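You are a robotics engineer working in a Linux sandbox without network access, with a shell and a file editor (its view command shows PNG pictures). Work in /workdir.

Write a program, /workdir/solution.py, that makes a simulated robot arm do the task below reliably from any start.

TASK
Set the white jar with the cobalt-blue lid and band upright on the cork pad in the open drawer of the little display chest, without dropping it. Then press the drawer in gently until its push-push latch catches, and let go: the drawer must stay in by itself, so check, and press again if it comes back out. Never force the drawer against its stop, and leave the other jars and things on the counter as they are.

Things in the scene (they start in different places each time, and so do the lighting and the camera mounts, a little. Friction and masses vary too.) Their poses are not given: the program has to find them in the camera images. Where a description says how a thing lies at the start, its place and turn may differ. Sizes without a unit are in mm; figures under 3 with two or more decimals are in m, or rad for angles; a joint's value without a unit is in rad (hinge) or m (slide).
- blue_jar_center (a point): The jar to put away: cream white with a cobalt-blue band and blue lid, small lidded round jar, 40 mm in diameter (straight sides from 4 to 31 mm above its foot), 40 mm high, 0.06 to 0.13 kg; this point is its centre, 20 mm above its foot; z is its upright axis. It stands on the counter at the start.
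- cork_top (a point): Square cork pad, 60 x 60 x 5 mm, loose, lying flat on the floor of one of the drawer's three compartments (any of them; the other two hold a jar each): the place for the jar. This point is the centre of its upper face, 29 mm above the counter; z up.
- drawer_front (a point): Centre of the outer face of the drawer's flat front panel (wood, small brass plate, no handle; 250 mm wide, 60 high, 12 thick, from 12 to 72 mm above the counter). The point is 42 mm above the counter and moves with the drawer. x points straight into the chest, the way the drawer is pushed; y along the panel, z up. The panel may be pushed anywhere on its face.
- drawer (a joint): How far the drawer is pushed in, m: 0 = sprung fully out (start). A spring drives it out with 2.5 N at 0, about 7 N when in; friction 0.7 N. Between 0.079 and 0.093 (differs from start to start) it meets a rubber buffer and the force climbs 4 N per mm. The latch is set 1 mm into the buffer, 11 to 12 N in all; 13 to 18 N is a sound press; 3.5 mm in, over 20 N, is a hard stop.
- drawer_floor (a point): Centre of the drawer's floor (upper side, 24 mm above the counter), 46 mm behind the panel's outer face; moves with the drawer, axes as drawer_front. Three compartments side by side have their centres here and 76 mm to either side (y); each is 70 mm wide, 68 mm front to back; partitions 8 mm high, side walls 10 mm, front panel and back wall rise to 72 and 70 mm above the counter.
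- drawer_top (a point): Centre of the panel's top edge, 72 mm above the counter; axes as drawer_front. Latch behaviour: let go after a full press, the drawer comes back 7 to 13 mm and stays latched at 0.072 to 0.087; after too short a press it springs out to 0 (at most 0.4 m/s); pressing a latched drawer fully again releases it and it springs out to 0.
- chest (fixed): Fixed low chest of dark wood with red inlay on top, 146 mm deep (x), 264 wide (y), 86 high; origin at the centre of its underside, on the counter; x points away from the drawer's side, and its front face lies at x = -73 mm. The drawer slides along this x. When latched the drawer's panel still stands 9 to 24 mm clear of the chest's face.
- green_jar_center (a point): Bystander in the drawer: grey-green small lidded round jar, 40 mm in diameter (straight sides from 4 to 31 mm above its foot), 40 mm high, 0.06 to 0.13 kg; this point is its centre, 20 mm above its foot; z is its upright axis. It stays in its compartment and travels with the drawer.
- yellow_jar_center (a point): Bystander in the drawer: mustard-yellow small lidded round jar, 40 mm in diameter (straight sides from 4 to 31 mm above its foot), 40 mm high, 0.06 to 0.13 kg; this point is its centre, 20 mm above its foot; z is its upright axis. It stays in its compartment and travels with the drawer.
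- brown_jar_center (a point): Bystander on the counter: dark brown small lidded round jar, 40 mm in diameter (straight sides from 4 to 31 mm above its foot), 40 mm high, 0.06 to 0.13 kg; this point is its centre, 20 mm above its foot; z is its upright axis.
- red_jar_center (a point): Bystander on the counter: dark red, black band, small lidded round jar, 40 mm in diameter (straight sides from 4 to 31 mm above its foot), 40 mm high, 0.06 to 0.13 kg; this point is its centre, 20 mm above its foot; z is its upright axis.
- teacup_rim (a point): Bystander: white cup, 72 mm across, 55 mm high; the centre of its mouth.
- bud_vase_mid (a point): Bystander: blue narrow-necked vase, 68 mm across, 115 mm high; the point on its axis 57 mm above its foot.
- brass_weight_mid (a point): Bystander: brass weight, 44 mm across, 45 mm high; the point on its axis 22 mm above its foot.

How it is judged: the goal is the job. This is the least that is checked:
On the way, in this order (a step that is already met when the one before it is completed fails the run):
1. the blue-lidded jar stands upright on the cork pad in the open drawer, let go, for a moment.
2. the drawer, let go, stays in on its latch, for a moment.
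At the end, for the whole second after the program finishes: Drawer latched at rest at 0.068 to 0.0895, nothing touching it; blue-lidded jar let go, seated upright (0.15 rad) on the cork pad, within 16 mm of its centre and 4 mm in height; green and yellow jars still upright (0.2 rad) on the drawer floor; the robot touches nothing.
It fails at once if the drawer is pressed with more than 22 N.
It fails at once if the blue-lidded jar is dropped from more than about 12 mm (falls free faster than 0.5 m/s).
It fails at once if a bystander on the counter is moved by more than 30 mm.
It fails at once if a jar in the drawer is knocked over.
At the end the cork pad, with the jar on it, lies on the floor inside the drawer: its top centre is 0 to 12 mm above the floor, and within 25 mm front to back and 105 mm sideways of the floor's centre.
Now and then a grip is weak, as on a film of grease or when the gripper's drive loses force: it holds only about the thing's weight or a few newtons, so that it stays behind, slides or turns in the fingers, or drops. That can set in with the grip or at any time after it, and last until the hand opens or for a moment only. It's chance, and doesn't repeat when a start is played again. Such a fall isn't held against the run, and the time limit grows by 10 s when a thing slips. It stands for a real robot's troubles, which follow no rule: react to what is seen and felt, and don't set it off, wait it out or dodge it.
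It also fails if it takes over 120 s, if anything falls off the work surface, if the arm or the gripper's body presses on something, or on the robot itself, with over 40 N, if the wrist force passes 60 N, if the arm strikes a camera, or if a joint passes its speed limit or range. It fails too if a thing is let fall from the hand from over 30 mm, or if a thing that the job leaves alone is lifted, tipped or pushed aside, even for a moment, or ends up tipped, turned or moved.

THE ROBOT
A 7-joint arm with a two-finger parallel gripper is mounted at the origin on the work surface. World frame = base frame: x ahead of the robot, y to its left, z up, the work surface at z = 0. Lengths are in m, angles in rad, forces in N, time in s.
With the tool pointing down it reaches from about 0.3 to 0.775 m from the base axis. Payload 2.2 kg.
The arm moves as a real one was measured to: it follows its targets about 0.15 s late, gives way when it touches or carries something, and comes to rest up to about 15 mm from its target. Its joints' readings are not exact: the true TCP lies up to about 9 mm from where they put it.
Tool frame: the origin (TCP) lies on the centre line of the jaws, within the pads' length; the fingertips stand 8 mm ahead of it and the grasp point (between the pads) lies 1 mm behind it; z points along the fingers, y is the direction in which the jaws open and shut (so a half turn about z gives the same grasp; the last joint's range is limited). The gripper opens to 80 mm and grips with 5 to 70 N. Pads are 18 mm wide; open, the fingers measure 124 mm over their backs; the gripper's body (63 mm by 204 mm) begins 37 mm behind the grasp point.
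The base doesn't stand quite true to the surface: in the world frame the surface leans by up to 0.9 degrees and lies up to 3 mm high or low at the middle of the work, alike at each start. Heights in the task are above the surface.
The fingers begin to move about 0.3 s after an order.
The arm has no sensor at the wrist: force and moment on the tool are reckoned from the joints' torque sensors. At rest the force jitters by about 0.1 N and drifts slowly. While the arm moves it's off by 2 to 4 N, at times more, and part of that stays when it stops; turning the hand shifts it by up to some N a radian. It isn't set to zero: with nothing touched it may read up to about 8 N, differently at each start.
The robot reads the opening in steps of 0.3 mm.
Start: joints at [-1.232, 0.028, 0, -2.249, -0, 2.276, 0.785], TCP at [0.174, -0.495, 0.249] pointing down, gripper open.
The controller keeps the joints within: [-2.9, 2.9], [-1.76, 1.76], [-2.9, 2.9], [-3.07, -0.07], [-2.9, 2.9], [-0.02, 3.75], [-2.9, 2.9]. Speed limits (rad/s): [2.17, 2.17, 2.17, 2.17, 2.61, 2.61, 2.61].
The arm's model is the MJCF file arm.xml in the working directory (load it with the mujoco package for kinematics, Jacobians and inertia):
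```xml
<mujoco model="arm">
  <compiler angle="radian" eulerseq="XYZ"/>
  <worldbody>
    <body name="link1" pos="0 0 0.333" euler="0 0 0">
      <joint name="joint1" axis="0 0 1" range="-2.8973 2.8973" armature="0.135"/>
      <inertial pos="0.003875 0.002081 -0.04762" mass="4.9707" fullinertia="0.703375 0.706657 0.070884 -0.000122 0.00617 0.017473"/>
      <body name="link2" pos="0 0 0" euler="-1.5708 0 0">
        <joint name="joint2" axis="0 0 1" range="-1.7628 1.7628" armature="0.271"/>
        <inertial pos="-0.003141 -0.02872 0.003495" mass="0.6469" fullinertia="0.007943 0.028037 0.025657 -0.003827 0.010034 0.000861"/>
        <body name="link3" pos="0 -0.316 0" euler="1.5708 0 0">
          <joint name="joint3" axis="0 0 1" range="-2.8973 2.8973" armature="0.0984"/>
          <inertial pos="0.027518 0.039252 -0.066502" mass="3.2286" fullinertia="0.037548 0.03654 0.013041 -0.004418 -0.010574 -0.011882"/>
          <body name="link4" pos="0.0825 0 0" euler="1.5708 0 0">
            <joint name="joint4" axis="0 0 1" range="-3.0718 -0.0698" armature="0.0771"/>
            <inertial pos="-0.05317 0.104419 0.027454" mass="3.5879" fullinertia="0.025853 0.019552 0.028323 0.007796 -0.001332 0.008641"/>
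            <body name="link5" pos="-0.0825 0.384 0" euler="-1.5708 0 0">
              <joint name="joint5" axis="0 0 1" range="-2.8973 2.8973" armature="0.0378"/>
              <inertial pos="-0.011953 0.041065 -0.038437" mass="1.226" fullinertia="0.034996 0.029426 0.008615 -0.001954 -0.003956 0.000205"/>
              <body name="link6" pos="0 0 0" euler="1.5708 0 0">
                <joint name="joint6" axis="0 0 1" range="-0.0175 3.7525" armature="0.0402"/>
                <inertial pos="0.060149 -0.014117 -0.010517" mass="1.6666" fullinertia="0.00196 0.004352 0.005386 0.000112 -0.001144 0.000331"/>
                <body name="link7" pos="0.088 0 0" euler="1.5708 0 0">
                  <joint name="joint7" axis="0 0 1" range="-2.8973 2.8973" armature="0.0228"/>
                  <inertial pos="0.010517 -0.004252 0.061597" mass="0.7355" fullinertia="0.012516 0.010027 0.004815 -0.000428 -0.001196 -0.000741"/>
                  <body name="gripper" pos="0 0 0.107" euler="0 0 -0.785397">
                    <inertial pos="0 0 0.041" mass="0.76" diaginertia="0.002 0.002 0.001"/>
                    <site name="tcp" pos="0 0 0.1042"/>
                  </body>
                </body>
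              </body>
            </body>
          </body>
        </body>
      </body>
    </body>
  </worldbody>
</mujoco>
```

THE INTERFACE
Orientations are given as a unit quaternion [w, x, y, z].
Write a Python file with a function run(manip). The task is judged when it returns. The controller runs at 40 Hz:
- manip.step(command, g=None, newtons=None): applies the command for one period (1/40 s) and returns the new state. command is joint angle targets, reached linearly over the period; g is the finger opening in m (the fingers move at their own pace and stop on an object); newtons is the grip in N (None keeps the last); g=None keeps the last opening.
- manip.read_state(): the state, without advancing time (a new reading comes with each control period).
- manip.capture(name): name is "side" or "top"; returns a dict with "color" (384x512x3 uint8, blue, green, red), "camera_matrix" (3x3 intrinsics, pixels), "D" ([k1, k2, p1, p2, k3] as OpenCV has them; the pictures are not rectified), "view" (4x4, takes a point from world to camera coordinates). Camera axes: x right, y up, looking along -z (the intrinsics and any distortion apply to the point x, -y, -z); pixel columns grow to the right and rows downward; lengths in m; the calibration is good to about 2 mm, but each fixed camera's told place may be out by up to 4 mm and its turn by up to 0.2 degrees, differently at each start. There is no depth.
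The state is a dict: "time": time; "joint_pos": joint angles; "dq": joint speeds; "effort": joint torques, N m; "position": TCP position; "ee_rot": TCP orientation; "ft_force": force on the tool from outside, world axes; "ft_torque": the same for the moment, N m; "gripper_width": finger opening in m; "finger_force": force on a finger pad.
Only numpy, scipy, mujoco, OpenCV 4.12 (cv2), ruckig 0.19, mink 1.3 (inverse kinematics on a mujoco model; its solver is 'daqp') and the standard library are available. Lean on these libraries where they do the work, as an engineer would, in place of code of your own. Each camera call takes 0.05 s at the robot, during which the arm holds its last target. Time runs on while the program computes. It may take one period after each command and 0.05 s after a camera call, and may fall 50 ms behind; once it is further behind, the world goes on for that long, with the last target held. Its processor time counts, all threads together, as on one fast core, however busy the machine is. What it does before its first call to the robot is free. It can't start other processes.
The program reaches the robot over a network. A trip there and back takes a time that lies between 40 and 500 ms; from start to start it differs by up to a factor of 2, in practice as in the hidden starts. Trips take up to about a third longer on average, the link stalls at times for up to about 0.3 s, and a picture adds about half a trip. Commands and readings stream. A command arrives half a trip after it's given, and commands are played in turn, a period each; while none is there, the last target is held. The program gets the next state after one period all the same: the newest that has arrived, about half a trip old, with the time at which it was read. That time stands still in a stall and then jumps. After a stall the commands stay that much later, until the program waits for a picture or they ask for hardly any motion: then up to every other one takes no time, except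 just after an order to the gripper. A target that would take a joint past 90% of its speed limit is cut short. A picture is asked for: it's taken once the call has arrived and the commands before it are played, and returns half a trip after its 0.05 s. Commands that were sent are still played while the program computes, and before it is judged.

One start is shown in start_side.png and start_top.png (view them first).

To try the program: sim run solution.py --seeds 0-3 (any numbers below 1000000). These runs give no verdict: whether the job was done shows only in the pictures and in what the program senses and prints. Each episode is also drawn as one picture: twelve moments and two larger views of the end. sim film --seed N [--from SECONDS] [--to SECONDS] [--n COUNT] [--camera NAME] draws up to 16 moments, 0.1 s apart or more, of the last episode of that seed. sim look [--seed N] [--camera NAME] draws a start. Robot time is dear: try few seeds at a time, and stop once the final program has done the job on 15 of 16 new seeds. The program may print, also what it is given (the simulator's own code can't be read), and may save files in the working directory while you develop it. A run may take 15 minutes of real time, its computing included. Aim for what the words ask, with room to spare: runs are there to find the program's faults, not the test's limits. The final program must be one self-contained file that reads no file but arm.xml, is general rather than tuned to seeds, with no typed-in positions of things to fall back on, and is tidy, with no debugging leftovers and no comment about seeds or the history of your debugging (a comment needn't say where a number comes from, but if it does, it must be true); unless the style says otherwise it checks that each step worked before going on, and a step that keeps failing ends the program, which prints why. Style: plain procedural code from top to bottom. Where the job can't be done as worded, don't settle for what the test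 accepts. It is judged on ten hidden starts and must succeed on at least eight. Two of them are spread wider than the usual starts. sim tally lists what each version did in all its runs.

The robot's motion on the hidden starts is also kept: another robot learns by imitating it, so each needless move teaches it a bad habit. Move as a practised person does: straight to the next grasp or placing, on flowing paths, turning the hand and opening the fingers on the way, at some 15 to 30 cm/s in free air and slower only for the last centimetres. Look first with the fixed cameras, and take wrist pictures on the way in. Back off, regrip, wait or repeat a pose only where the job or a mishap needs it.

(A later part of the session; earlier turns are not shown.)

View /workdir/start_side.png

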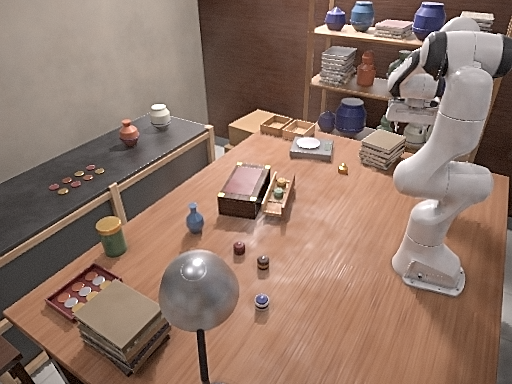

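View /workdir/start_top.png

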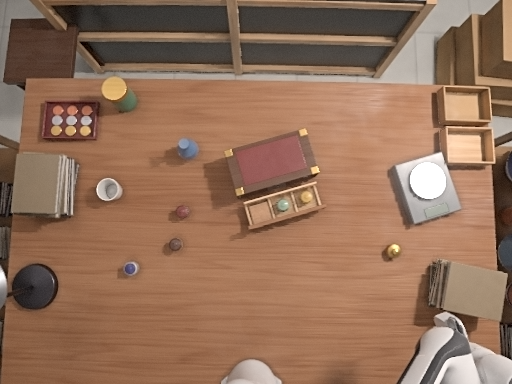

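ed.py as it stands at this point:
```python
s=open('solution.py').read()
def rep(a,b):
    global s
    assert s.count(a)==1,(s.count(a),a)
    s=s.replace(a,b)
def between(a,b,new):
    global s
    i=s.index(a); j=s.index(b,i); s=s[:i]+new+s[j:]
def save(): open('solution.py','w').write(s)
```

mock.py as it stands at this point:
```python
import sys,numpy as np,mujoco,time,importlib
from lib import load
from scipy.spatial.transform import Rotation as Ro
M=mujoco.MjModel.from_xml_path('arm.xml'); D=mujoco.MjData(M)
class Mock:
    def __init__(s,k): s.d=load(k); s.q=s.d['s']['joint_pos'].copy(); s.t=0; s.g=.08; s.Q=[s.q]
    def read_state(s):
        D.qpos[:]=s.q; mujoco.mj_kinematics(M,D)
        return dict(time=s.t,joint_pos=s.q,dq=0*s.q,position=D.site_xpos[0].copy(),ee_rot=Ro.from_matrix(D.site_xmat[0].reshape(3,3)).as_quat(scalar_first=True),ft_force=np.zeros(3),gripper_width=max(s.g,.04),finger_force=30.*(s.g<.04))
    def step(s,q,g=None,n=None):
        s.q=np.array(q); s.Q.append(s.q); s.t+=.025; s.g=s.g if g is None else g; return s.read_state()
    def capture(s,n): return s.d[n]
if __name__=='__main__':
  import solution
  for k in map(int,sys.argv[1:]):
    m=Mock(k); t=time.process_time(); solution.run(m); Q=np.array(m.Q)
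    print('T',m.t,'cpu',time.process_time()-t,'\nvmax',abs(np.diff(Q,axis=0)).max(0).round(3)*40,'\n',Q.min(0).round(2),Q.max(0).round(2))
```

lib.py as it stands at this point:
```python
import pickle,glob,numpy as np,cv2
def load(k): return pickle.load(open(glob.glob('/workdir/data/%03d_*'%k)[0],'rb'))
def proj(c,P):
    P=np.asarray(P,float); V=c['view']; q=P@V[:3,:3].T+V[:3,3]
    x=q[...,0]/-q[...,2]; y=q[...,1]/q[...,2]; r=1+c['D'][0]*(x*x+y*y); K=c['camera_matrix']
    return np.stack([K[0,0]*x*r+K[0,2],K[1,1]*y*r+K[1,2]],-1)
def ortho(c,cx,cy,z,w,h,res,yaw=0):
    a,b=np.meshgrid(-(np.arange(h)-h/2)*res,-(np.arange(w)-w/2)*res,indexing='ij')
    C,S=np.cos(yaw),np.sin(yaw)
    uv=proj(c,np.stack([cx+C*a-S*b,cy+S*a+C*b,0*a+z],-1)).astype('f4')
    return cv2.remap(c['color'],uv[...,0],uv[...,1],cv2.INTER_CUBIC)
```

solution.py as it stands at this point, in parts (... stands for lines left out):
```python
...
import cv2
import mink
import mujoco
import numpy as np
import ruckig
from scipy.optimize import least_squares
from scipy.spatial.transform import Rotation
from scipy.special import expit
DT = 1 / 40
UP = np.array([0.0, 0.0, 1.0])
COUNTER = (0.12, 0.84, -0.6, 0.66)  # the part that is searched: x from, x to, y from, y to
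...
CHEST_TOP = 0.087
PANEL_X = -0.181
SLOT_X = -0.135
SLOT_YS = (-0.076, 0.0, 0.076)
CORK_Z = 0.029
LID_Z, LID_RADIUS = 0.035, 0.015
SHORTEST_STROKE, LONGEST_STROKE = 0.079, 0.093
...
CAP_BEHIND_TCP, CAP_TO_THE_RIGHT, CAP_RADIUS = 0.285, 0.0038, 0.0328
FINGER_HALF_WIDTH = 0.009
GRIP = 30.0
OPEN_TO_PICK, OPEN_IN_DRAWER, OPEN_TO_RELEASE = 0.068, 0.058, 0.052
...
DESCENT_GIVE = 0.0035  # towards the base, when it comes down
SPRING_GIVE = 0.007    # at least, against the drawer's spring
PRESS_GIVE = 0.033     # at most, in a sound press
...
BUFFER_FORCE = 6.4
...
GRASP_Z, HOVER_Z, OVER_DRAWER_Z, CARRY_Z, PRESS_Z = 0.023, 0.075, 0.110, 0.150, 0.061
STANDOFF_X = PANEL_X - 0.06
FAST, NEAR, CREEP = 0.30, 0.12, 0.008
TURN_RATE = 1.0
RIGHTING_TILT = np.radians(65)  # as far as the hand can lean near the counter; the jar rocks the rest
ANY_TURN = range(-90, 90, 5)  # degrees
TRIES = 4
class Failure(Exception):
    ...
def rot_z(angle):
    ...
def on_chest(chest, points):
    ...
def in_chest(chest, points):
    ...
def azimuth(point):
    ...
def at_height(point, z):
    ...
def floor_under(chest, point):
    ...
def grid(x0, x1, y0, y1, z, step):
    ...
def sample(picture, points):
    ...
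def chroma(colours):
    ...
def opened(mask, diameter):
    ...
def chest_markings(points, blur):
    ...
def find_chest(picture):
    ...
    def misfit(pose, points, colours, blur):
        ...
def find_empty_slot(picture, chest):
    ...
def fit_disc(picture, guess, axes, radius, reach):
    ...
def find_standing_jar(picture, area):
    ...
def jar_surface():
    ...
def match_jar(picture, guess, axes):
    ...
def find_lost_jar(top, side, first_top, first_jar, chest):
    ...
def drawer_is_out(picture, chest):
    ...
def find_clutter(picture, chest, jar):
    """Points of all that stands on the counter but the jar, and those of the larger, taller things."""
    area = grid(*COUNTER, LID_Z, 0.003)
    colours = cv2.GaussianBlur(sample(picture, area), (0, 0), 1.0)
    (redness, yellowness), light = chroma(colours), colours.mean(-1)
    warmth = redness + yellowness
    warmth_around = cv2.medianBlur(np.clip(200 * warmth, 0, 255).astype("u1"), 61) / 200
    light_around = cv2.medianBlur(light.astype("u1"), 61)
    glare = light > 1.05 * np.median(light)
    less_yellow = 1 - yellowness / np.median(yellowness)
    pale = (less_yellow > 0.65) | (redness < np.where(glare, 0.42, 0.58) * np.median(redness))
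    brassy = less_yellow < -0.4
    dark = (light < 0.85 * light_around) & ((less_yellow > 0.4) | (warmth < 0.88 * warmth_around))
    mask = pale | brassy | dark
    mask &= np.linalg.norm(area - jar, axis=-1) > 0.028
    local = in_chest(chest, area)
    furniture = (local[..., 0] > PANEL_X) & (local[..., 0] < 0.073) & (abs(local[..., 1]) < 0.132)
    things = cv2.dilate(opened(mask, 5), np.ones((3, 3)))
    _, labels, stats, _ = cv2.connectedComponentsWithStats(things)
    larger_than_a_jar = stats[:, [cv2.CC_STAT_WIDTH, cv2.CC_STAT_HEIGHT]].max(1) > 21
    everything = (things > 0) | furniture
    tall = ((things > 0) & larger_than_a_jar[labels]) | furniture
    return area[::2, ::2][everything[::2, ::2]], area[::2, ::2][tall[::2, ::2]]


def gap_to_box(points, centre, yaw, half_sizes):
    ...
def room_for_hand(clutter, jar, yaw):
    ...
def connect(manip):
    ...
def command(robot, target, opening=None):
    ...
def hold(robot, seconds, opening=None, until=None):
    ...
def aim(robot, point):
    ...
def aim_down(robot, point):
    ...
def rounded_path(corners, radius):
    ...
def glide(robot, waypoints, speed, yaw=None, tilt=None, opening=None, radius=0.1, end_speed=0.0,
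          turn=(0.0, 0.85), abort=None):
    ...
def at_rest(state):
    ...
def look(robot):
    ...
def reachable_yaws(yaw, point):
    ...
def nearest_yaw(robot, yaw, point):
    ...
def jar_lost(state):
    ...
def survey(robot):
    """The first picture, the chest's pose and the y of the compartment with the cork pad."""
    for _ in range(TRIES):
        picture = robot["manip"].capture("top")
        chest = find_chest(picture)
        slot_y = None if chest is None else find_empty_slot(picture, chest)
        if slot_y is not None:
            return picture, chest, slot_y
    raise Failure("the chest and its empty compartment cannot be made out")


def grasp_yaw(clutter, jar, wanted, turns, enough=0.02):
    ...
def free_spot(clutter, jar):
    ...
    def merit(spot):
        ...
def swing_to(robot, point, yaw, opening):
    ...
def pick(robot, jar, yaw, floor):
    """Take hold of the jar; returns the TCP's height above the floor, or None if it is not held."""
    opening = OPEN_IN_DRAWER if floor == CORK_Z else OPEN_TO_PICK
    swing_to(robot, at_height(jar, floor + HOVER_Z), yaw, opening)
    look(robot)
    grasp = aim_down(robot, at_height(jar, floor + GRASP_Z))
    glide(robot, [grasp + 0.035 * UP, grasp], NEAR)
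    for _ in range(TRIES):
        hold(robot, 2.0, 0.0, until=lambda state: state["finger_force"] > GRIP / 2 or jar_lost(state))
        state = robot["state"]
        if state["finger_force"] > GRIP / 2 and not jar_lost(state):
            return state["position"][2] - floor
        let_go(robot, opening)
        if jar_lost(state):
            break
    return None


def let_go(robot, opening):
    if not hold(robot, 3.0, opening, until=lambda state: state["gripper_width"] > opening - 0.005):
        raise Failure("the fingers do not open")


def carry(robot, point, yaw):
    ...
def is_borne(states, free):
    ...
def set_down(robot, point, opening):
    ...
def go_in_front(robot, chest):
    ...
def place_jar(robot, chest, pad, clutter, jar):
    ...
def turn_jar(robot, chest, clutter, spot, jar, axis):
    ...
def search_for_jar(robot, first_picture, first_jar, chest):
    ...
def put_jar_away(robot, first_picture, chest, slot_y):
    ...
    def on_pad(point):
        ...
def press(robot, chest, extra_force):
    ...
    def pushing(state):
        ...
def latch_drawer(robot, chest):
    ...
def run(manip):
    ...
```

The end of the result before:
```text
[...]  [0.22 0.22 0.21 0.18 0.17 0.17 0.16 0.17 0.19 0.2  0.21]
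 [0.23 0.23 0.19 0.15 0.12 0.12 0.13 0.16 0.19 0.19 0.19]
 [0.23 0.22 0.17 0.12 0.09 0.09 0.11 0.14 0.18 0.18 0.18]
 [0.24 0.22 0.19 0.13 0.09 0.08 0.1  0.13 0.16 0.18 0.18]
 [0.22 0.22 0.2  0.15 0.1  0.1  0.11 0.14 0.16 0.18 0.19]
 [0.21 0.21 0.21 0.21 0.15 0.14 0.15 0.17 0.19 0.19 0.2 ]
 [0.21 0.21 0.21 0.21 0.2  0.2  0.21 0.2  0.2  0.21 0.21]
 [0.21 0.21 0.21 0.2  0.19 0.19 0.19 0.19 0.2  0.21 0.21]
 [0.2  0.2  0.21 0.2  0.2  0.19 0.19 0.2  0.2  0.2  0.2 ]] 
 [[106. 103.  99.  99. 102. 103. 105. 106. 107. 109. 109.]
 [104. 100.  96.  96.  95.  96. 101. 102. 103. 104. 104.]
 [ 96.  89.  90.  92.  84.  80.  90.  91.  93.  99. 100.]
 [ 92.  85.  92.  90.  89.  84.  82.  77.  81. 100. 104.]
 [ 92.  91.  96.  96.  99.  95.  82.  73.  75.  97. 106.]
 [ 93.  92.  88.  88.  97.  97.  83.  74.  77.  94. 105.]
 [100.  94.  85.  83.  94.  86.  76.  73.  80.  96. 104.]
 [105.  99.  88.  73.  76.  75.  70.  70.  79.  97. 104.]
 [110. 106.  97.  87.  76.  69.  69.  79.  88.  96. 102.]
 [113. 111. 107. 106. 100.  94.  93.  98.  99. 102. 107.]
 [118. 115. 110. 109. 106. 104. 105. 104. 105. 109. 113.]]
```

```bash
cd /workdir; python - <<'E'
from ed import *
rep('''    dark = (light < 0.85 * light_around) & ((less_yellow > 0.4) | (warmth < 0.88 * warmth_around))
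''','''    dark = (light < 0.95 * light_around) & (warmth < 0.82 * warmth_around)
    dark |= (light < 0.85 * light_around) & ((less_yellow > 0.4) | (warmth < 0.88 * warmth_around))
''')
between('''    for _ in range(TRIES):
        hold(robot, 2.0, 0.0''','def let_go','''
    def firm(state):
        return state["finger_force"] > GRIP / 2 and state["gripper_width"] < opening - 0.006

    for _ in range(TRIES):
        hold(robot, 2.0, 0.0, until=lambda state: firm(state) or jar_lost(state))
        state = robot["state"]
        if firm(state) and not jar_lost(state):
            return state["position"][2] - floor
        let_go(robot, opening)
        if jar_lost(state):
            break
        print("The grip is weak: gripping again.")
    return None


''')
save()
E
python t5.py; awk 'length>112' solution.py; grep -n print solution.py; python mock.py 3 | tail -4
```

View /workdir/pics/z.png

```text
depth hue narrow wide green yellow gred out fing body jar chest
 [ 0.24 -0.09 13.93 15.31  0.27  0.08 -0.12  1.   20.22  9.82  0.32  0.09  0.57 -0.3  -0.3 ] 
 [ 0.28 -0.06 14.36 15.89  0.29  0.11 -0.11  1.   22.37 20.6   0.36  0.13  0.58 -0.28 -0.26] 
 [  0.42   0.43  16.73  17.72   0.4    0.21  -0.05   1.   162.89 227.43   0.71   0.45   0.73   0.05   0.31]
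[]
551:        print("The grip is weak: gripping again.")
684:                print(f"The jar stands on the pad, {1000 * off_centre:.0f} mm from the compartment's centre.")
687:                print("The jar stands off the pad's centre: moving it.")
692:                print("The jar slipped out and stands on the counter: taking it again.")
695:        print("The jar is not on the pad: looking for it.")
736:        print("The drawer came back out.")
747:        print("Done: the drawer stays in on its latch.")
749:        print("Stopped:", failure)
Stopped: the jar could not be set on the pad
T 83.00000000000175 cpu 3.4218787720000003 
vmax [0.76 0.72 0.   0.64 0.   0.56 1.  ] 
 [-1.23 -0.26 -0.   -2.68 -0.    2.28  0.2 ] [ 0.8   0.69  0.   -1.92  0.    2.81  1.54]
```

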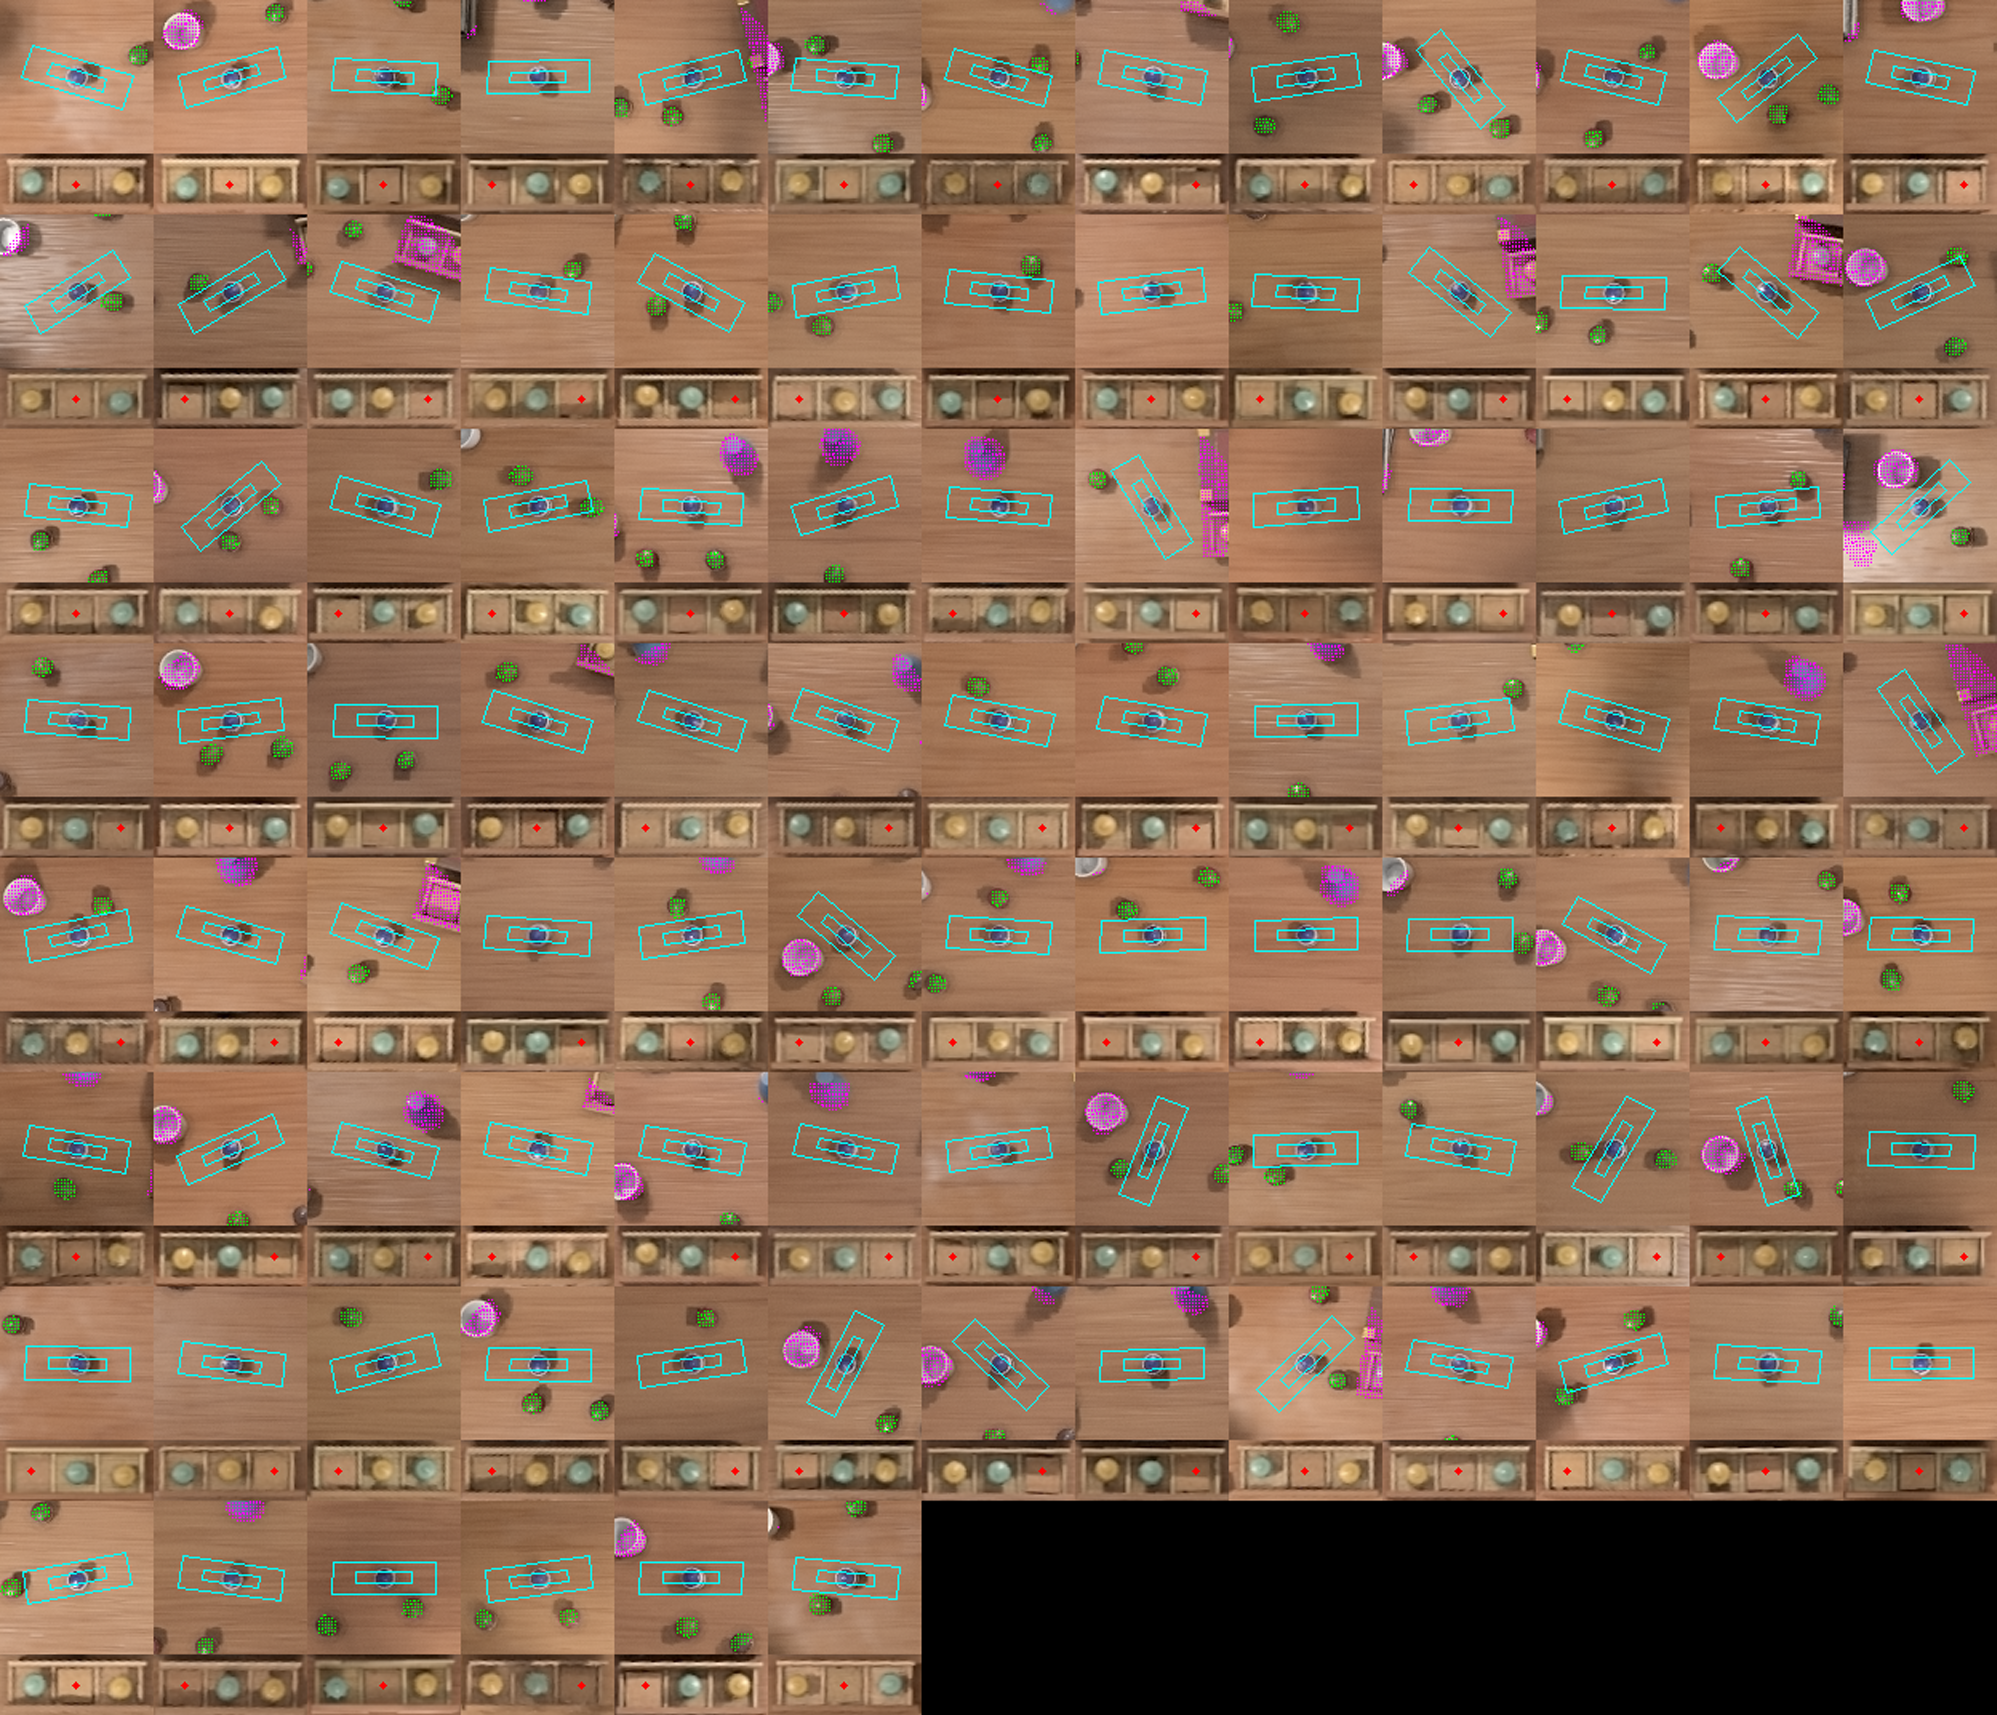

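```bash
cd /workdir; md5sum solution.py; sim run solution.py --seeds 400-407 | grep -v -e drawn -e printed | sed 's/(forces.*limit)//'; python - <<'E'
from lib import *
import solution as S, glob
base=load(2)['top']; C=S.grid(*S.COUNTER,.035,.003)
print(sorted([(round(np.linalg.norm(S.find_standing_jar(dict(base,color=cv2.imread(f)),C)[:2]),3),f) for f in glob.glob('looks/*')])[-3:])
E
```

```text
b08ac5da40627b73af77596cd9c92bcc  solution.py
seed 400: ran (27.02 s, 3.69 s of it while the program computed)
  peaks : {'wrist_N': 15.48, 'joint_speed': 0.42}
    The jar stands on the pad, 2 mm from the compartment's centre.
    Done: the drawer stays in on its latch.
seed 401: ran (28.93 s, 3.74 s of it while the program computed)
  peaks : {'wrist_N': 17.58, 'joint_speed': 0.4}
    The jar stands on the pad, 5 mm from the compartment's centre.
    Done: the drawer stays in on its latch.
seed 402: ran (32.02 s, 4.22 s of it while the program computed)
  peaks : {'wrist_N': 17.25, 'joint_speed': 0.42}
    The jar stands on the pad, 3 mm from the compartment's centre.
    Done: the drawer stays in on its latch.
seed 403: ran (31.28 s, 4.06 s of it while the program computed)
  peaks : {'wrist_N': 16.34, 'joint_speed': 0.38}
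    The jar stands on the pad, 4 mm from the compartment's centre.
    Done: the drawer stays in on its latch.
seed 404: ran (26.22 s, 0.17 s of it while the program computed)
  peaks : {'wrist_N': 15.07, 'joint_speed': 0.43}
    The jar stands on the pad, 3 mm from the compartment's centre.
    Done: the drawer stays in on its latch.
seed 405: ran (26.97 s, 0.14 s of it while the program computed)
  peaks : {'wrist_N': 15.77, 'joint_speed': 0.46}
    The jar stands on the pad, 3 mm from the compartment's centre.
    Done: the drawer stays in on its latch.
seed 406: ran (26.77 s, 0.15 s of it while the program computed)
  peaks : {'wrist_N': 15.8, 'joint_speed': 0.45}
    The jar stands on the pad, 1 mm from the compartment's centre.
    Done: the drawer stays in on its latch.
seed 407: ran (24.72 s, 0.55 s of it while the program computed)
  peaks : {'wrist_N': 15.16, 'joint_speed': 0.37}
    The jar stands on the pad, 3 mm from the compartment's centre.
    Done: the drawer stays in on its latch.
8 run
[(np.float64(0.714), 'looks/1052.png'), (np.float64(0.722), 'looks/1050.png'), (np.float64(0.727), 'looks/1053.png')]
```

```bash
cd /workdir; (cat solution.py; cat <<'E'
import time,os,sys
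def run(manip):
    cv2.setNumThreads(1); out=[]
    def T(n,f):
        a,b=time.process_time(),time.thread_time(); r=f(); out.append((n,round(time.process_time()-a,2),round(time.thread_time()-b,2))); return r
    r=T('connect',lambda:connect(manip)); pic=T('cap',lambda:manip.capture('top')); c=T('chest',lambda:find_chest(pic)); j=T('jar',lambda:find_standing_jar(pic,grid(*COUNTER,.035,.003))); T('clut',lambda:find_clutter(pic,c,j))
    T('hold',lambda:hold(r,.5)); T('hold',lambda:hold(r,.5)); T('look',lambda:look(r)); print(out,{k:v for k,v in os.environ.items() if 'THREAD' in k})
E
) > prof.py; sim run prof.py --seeds 400-403 | grep -v -e drawn -e printed -e peaks
```

```text
seed 400: ran (3.69 s, 0.15 s of it while the program computed)
    [('connect', 0.01, 0.0), ('cap', 0.0, 0.01), ('chest', 0.27, 0.27), ('jar', 0.01, 0.01), ('clut', 0.02, 0.02), ('hold', 0.03, 0.03), ('hold', 0.03, 0.03), ('look', 0.02, 0.03)] {'OPENBLAS_NUM_THREADS': '1', 'OPENCV_FOR_THREADS_NUM': '1', 'OMP_NUM_THREADS': '1'}
seed 401: ran (3.69 s, 0.14 s of it while the program computed)
    [('connect', 0.01, 0.0), ('cap', 0.0, 0.01), ('chest', 0.27, 0.27), ('jar', 0.01, 0.01), ('clut', 0.03, 0.03), ('hold', 0.03, 0.03), ('hold', 0.04, 0.04), ('look', 0.02, 0.02)] {'OPENBLAS_NUM_THREADS': '1', 'OPENCV_FOR_THREADS_NUM': '1', 'OMP_NUM_THREADS': '1'}
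seed 402: ran (4.41 s, 0.21 s of it while the program computed)
    [('connect', 0.0, 0.0), ('cap', 0.0, 0.01), ('chest', 0.29, 0.29), ('jar', 0.01, 0.01), ('clut', 0.02, 0.03), ('hold', 0.03, 0.03), ('hold', 0.03, 0.03), ('look', 0.02, 0.02)] {'OPENBLAS_NUM_THREADS': '1', 'OPENCV_FOR_THREADS_NUM': '1', 'OMP_NUM_THREADS': '1'}
seed 403: ran (4.7 s, 0.28 s of it while the program computed)
    [('connect', 0.01, 0.0), ('cap', 0.01, 0.01), ('chest', 0.29, 0.3), ('jar', 0.01, 0.01), ('clut', 0.02, 0.03), ('hold', 0.03, 0.03), ('hold', 0.03, 0.03), ('look', 0.03, 0.03)] {'OPENBLAS_NUM_THREADS': '1', 'OPENCV_FOR_THREADS_NUM': '1', 'OMP_NUM_THREADS': '1'}
4 run
```

```bash
cd /workdir; (sim run solution.py --seeds 408-415; sim run solution.py --seeds 1053) | grep -v -e drawn -e printed | sed 's/(forces.*limit)//'; python - <<'E'
import cv2,glob,os,numpy as np
T=[]
for s in list(range(400,416))+[1053]:
    fs=[f for f in glob.glob(f'pics/film_*_{s}.png')]; fs.sort(key=os.path.getmtime); f=fs[0]
    im=cv2.imread(f); a=im[-452:,:600][60:300,60:540].copy(); b=im[-452:,600:][140:380,180:420]; t=np.hstack([a,b]); cv2.putText(t,str(s),(5,20),0,.7,(0,255,255),2); T.append(t)
T.append(0*T[0]); cv2.imwrite('pics/z.png',np.vstack([np.hstack(T[i:i+3]) for i in range(0,18,3)]))
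E
sim tally | tail -30
```

View /workdir/pics/z.png

```text
seed 408: ran (25.71 s, 0.78 s of it while the program computed)
  peaks : {'wrist_N': 14.68, 'joint_speed': 0.4}
    The jar stands on the pad, 1 mm from the compartment's centre.
    Done: the drawer stays in on its latch.
seed 409: ran (36.16 s, 0.78 s of it while the program computed)
  peaks : {'wrist_N': 16.23, 'joint_speed': 0.43}
    The jar slipped out and stands on the counter: taking it again.
    The jar stands on the pad, 3 mm from the compartment's centre.
    Done: the drawer stays in on its latch.
seed 410: ran (27.58 s, 0.69 s of it while the program computed)
  peaks : {'wrist_N': 15.33, 'joint_speed': 0.36}
    The jar stands on the pad, 1 mm from the compartment's centre.
    Done: the drawer stays in on its latch.
seed 411: ran (26.25 s, 0.42 s of it while the program computed)
  peaks : {'wrist_N': 13.67, 'joint_speed': 0.4}
    The jar stands on the pad, 3 mm from the compartment's centre.
    Done: the drawer stays in on its latch.
seed 412: ran (27.32 s, 0.91 s of it while the program computed)
  peaks : {'wrist_N': 15.67, 'joint_speed': 0.35}
    The jar stands on the pad, 3 mm from the compartment's centre.
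    Done: the drawer stays in on its latch.
seed 413: ran (27.85 s, 1.09 s of it while the program computed)
  peaks : {'wrist_N': 15.99, 'joint_speed': 0.47}
    The jar stands on the pad, 4 mm from the compartment's centre.
    Done: the drawer stays in on its latch.
seed 414: ran (28.19 s, 0.24 s of it while the program computed)
  peaks : {'wrist_N': 18.46, 'joint_speed': 0.39}
    The jar stands on the pad, 3 mm from the compartment's centre.
    Done: the drawer stays in on its latch.
seed 415: ran (28.97 s, 1.88 s of it while the program computed)
  peaks : {'wrist_N': 15.31, 'joint_speed': 0.41}
    The jar stands on the pad, 5 mm from the compartment's centre.
    Done: the drawer stays in on its latch.
8 run
seed 1053: ran (27.36 s, 0.26 s of it while the program computed)
  peaks : {'wrist_N': 15.96, 'joint_speed': 0.4}
    The jar stands on the pad, 3 mm from the compartment's centre.
    Done: the drawer stays in on its latch.
1 run
versions 1-8: 38 runs
version 9, dev_a.py: 1 runs, on seeds 14; peak wrist force 17 N, highest fall 0 mm, largest shift of a thing to be left alone 0 mm
version 10, dev_b.py: 1 runs, on seeds 15; peak wrist force 27 N, highest fall 31 mm, largest shift of a thing to be left alone 0 mm
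version 11, dev_c.py: 1 runs, on seeds 12; peak wrist force 15 N, highest fall 75 mm, largest shift of a thing to be left alone 0 mm
version 12, dev_c.py: 1 runs, on seeds 12; peak wrist force 16 N, highest fall 74 mm, largest shift of a thing to be left alone 0 mm
version 13, dev_d.py: 2 runs, on seeds 16-17; peak wrist force 16 N, highest fall 60 mm, largest shift of a thing to be left alone 0 mm
version 14, solution.py: 4 runs, on seeds 100-103; peak wrist force 16 N, highest fall 0 mm, largest shift of a thing to be left alone 0 mm
version 15, solution.py: 8 runs, on seeds 200-207; peak wrist force 18 N, highest fall 0 mm, largest shift of a thing to be left alone 0 mm
version 16, dev.py: 1 runs, on seeds 200; peak wrist force 16 N, highest fall 0 mm, largest shift of a thing to be left alone 0 mm
version 17, dev.py: 1 runs, on seeds 16; peak wrist force 27 N, highest fall 60 mm, largest shift of a thing to be left alone 0 mm
version 18, solution.py: 8 runs, on seeds 300-307; peak wrist force 17 N, highest fall 0 mm, largest shift of a thing to be left alone 0 mm
version 19, solution.py as it stands: 17 runs, on seeds 400-415,1053; peak wrist force 18 N, highest fall 0 mm, largest shift of a thing to be left alone 0 mm
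version 20, prof.py: 4 runs, on seeds 400-403; peak wrist force 0 N, highest fall 0 mm, largest shift of a thing to be left alone 0 mm
```

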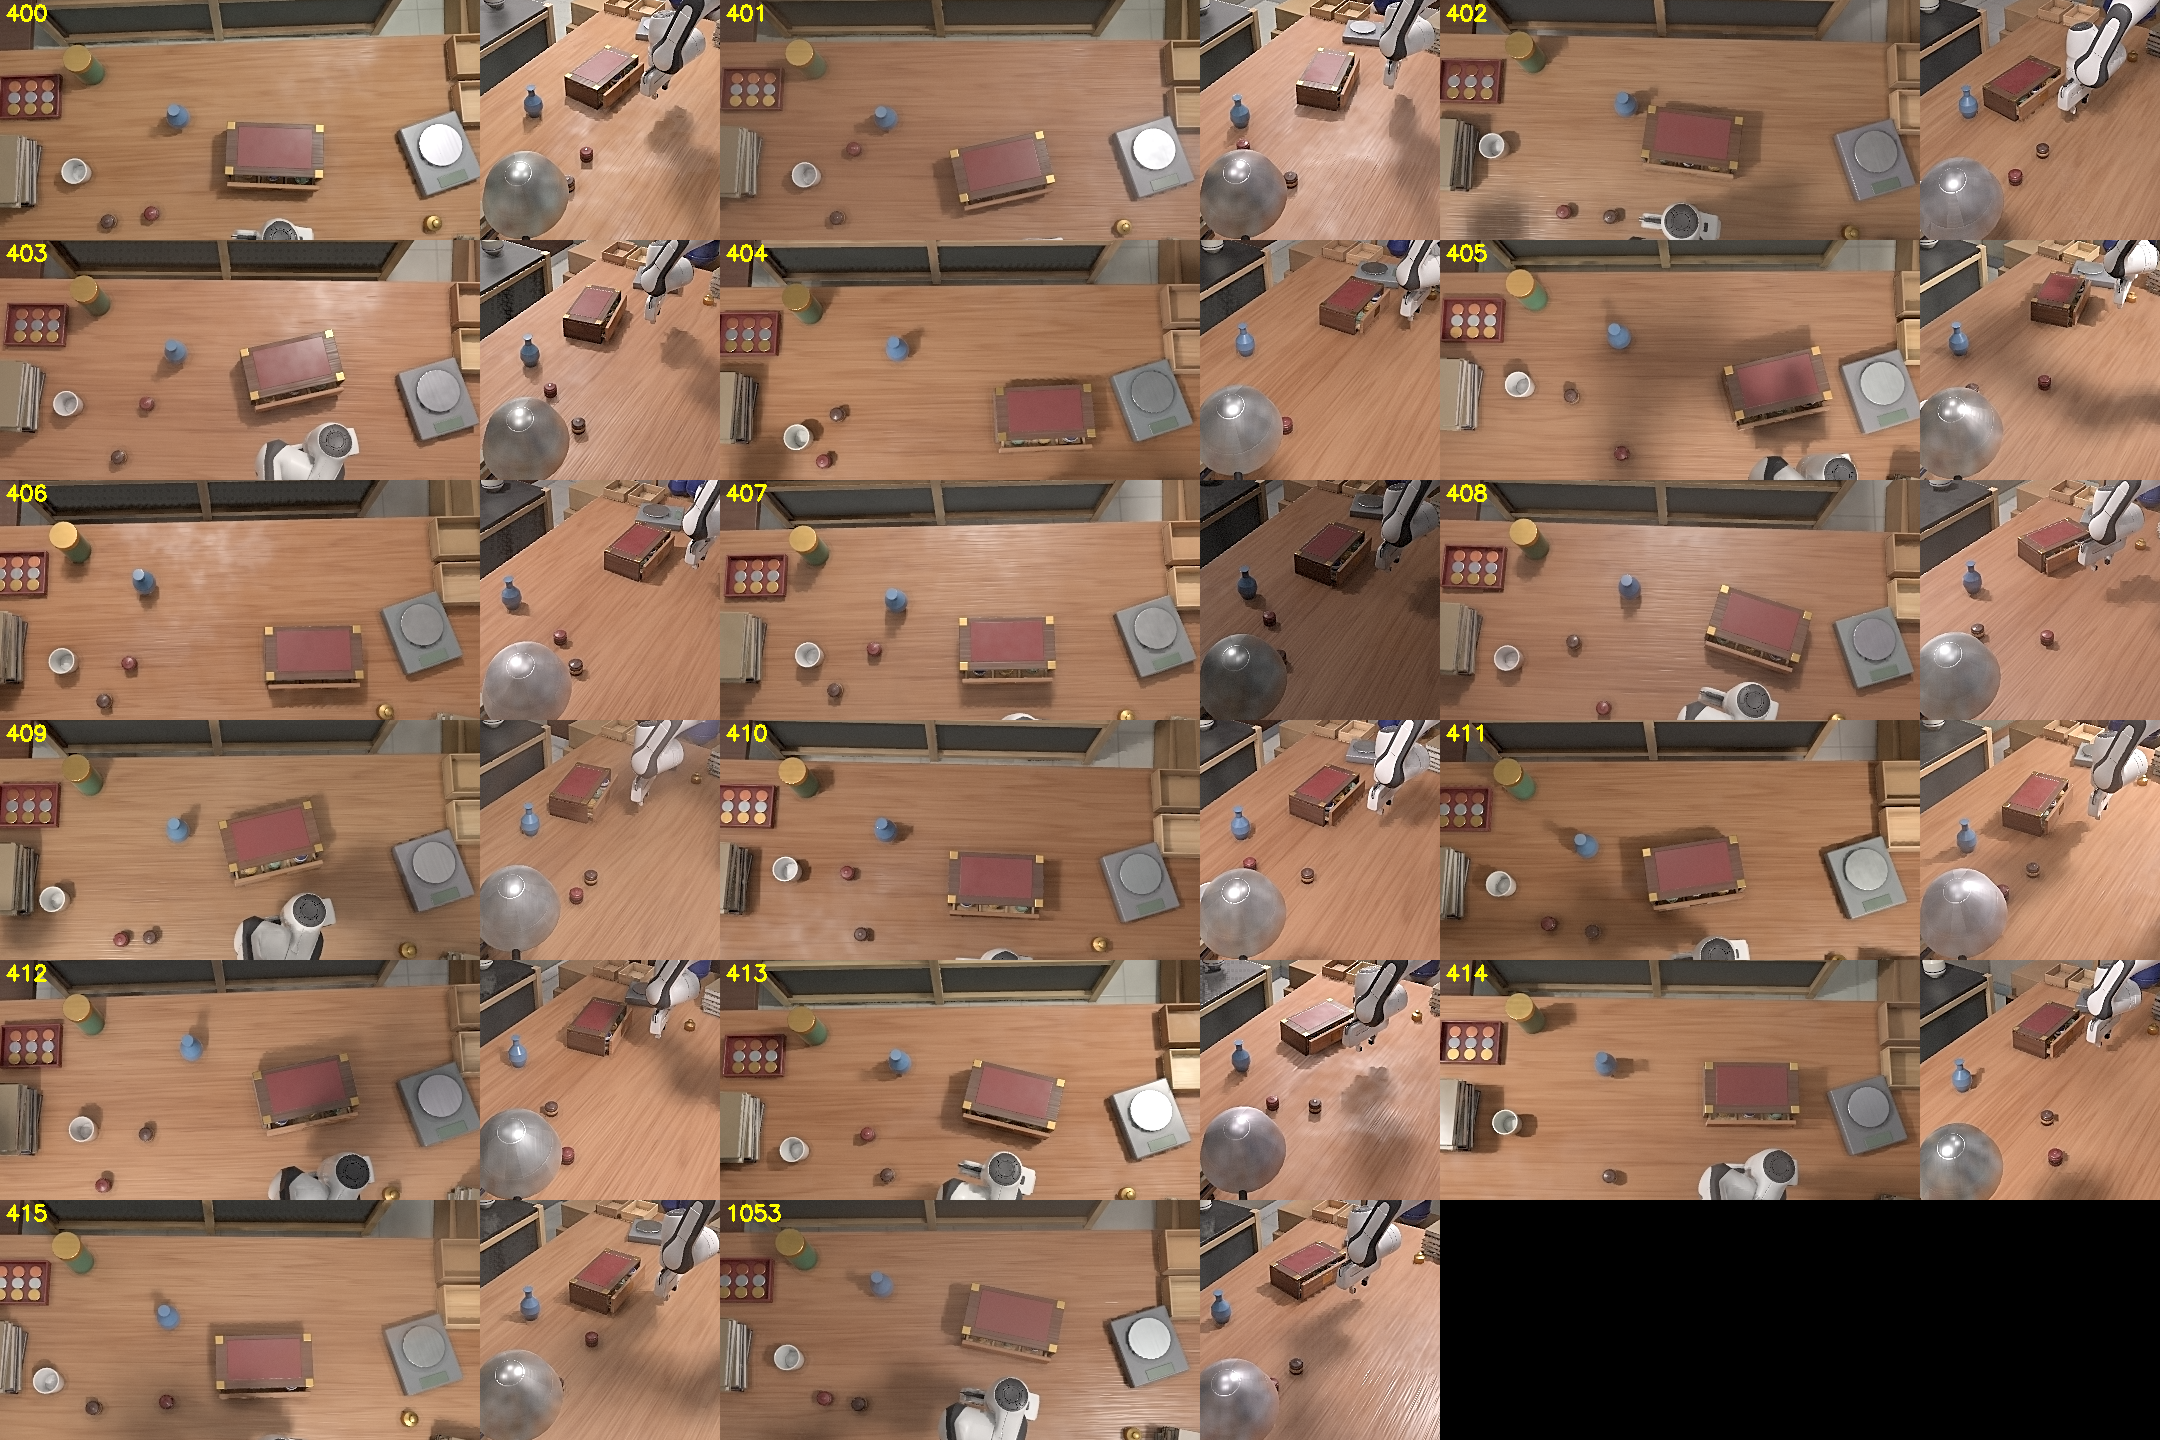

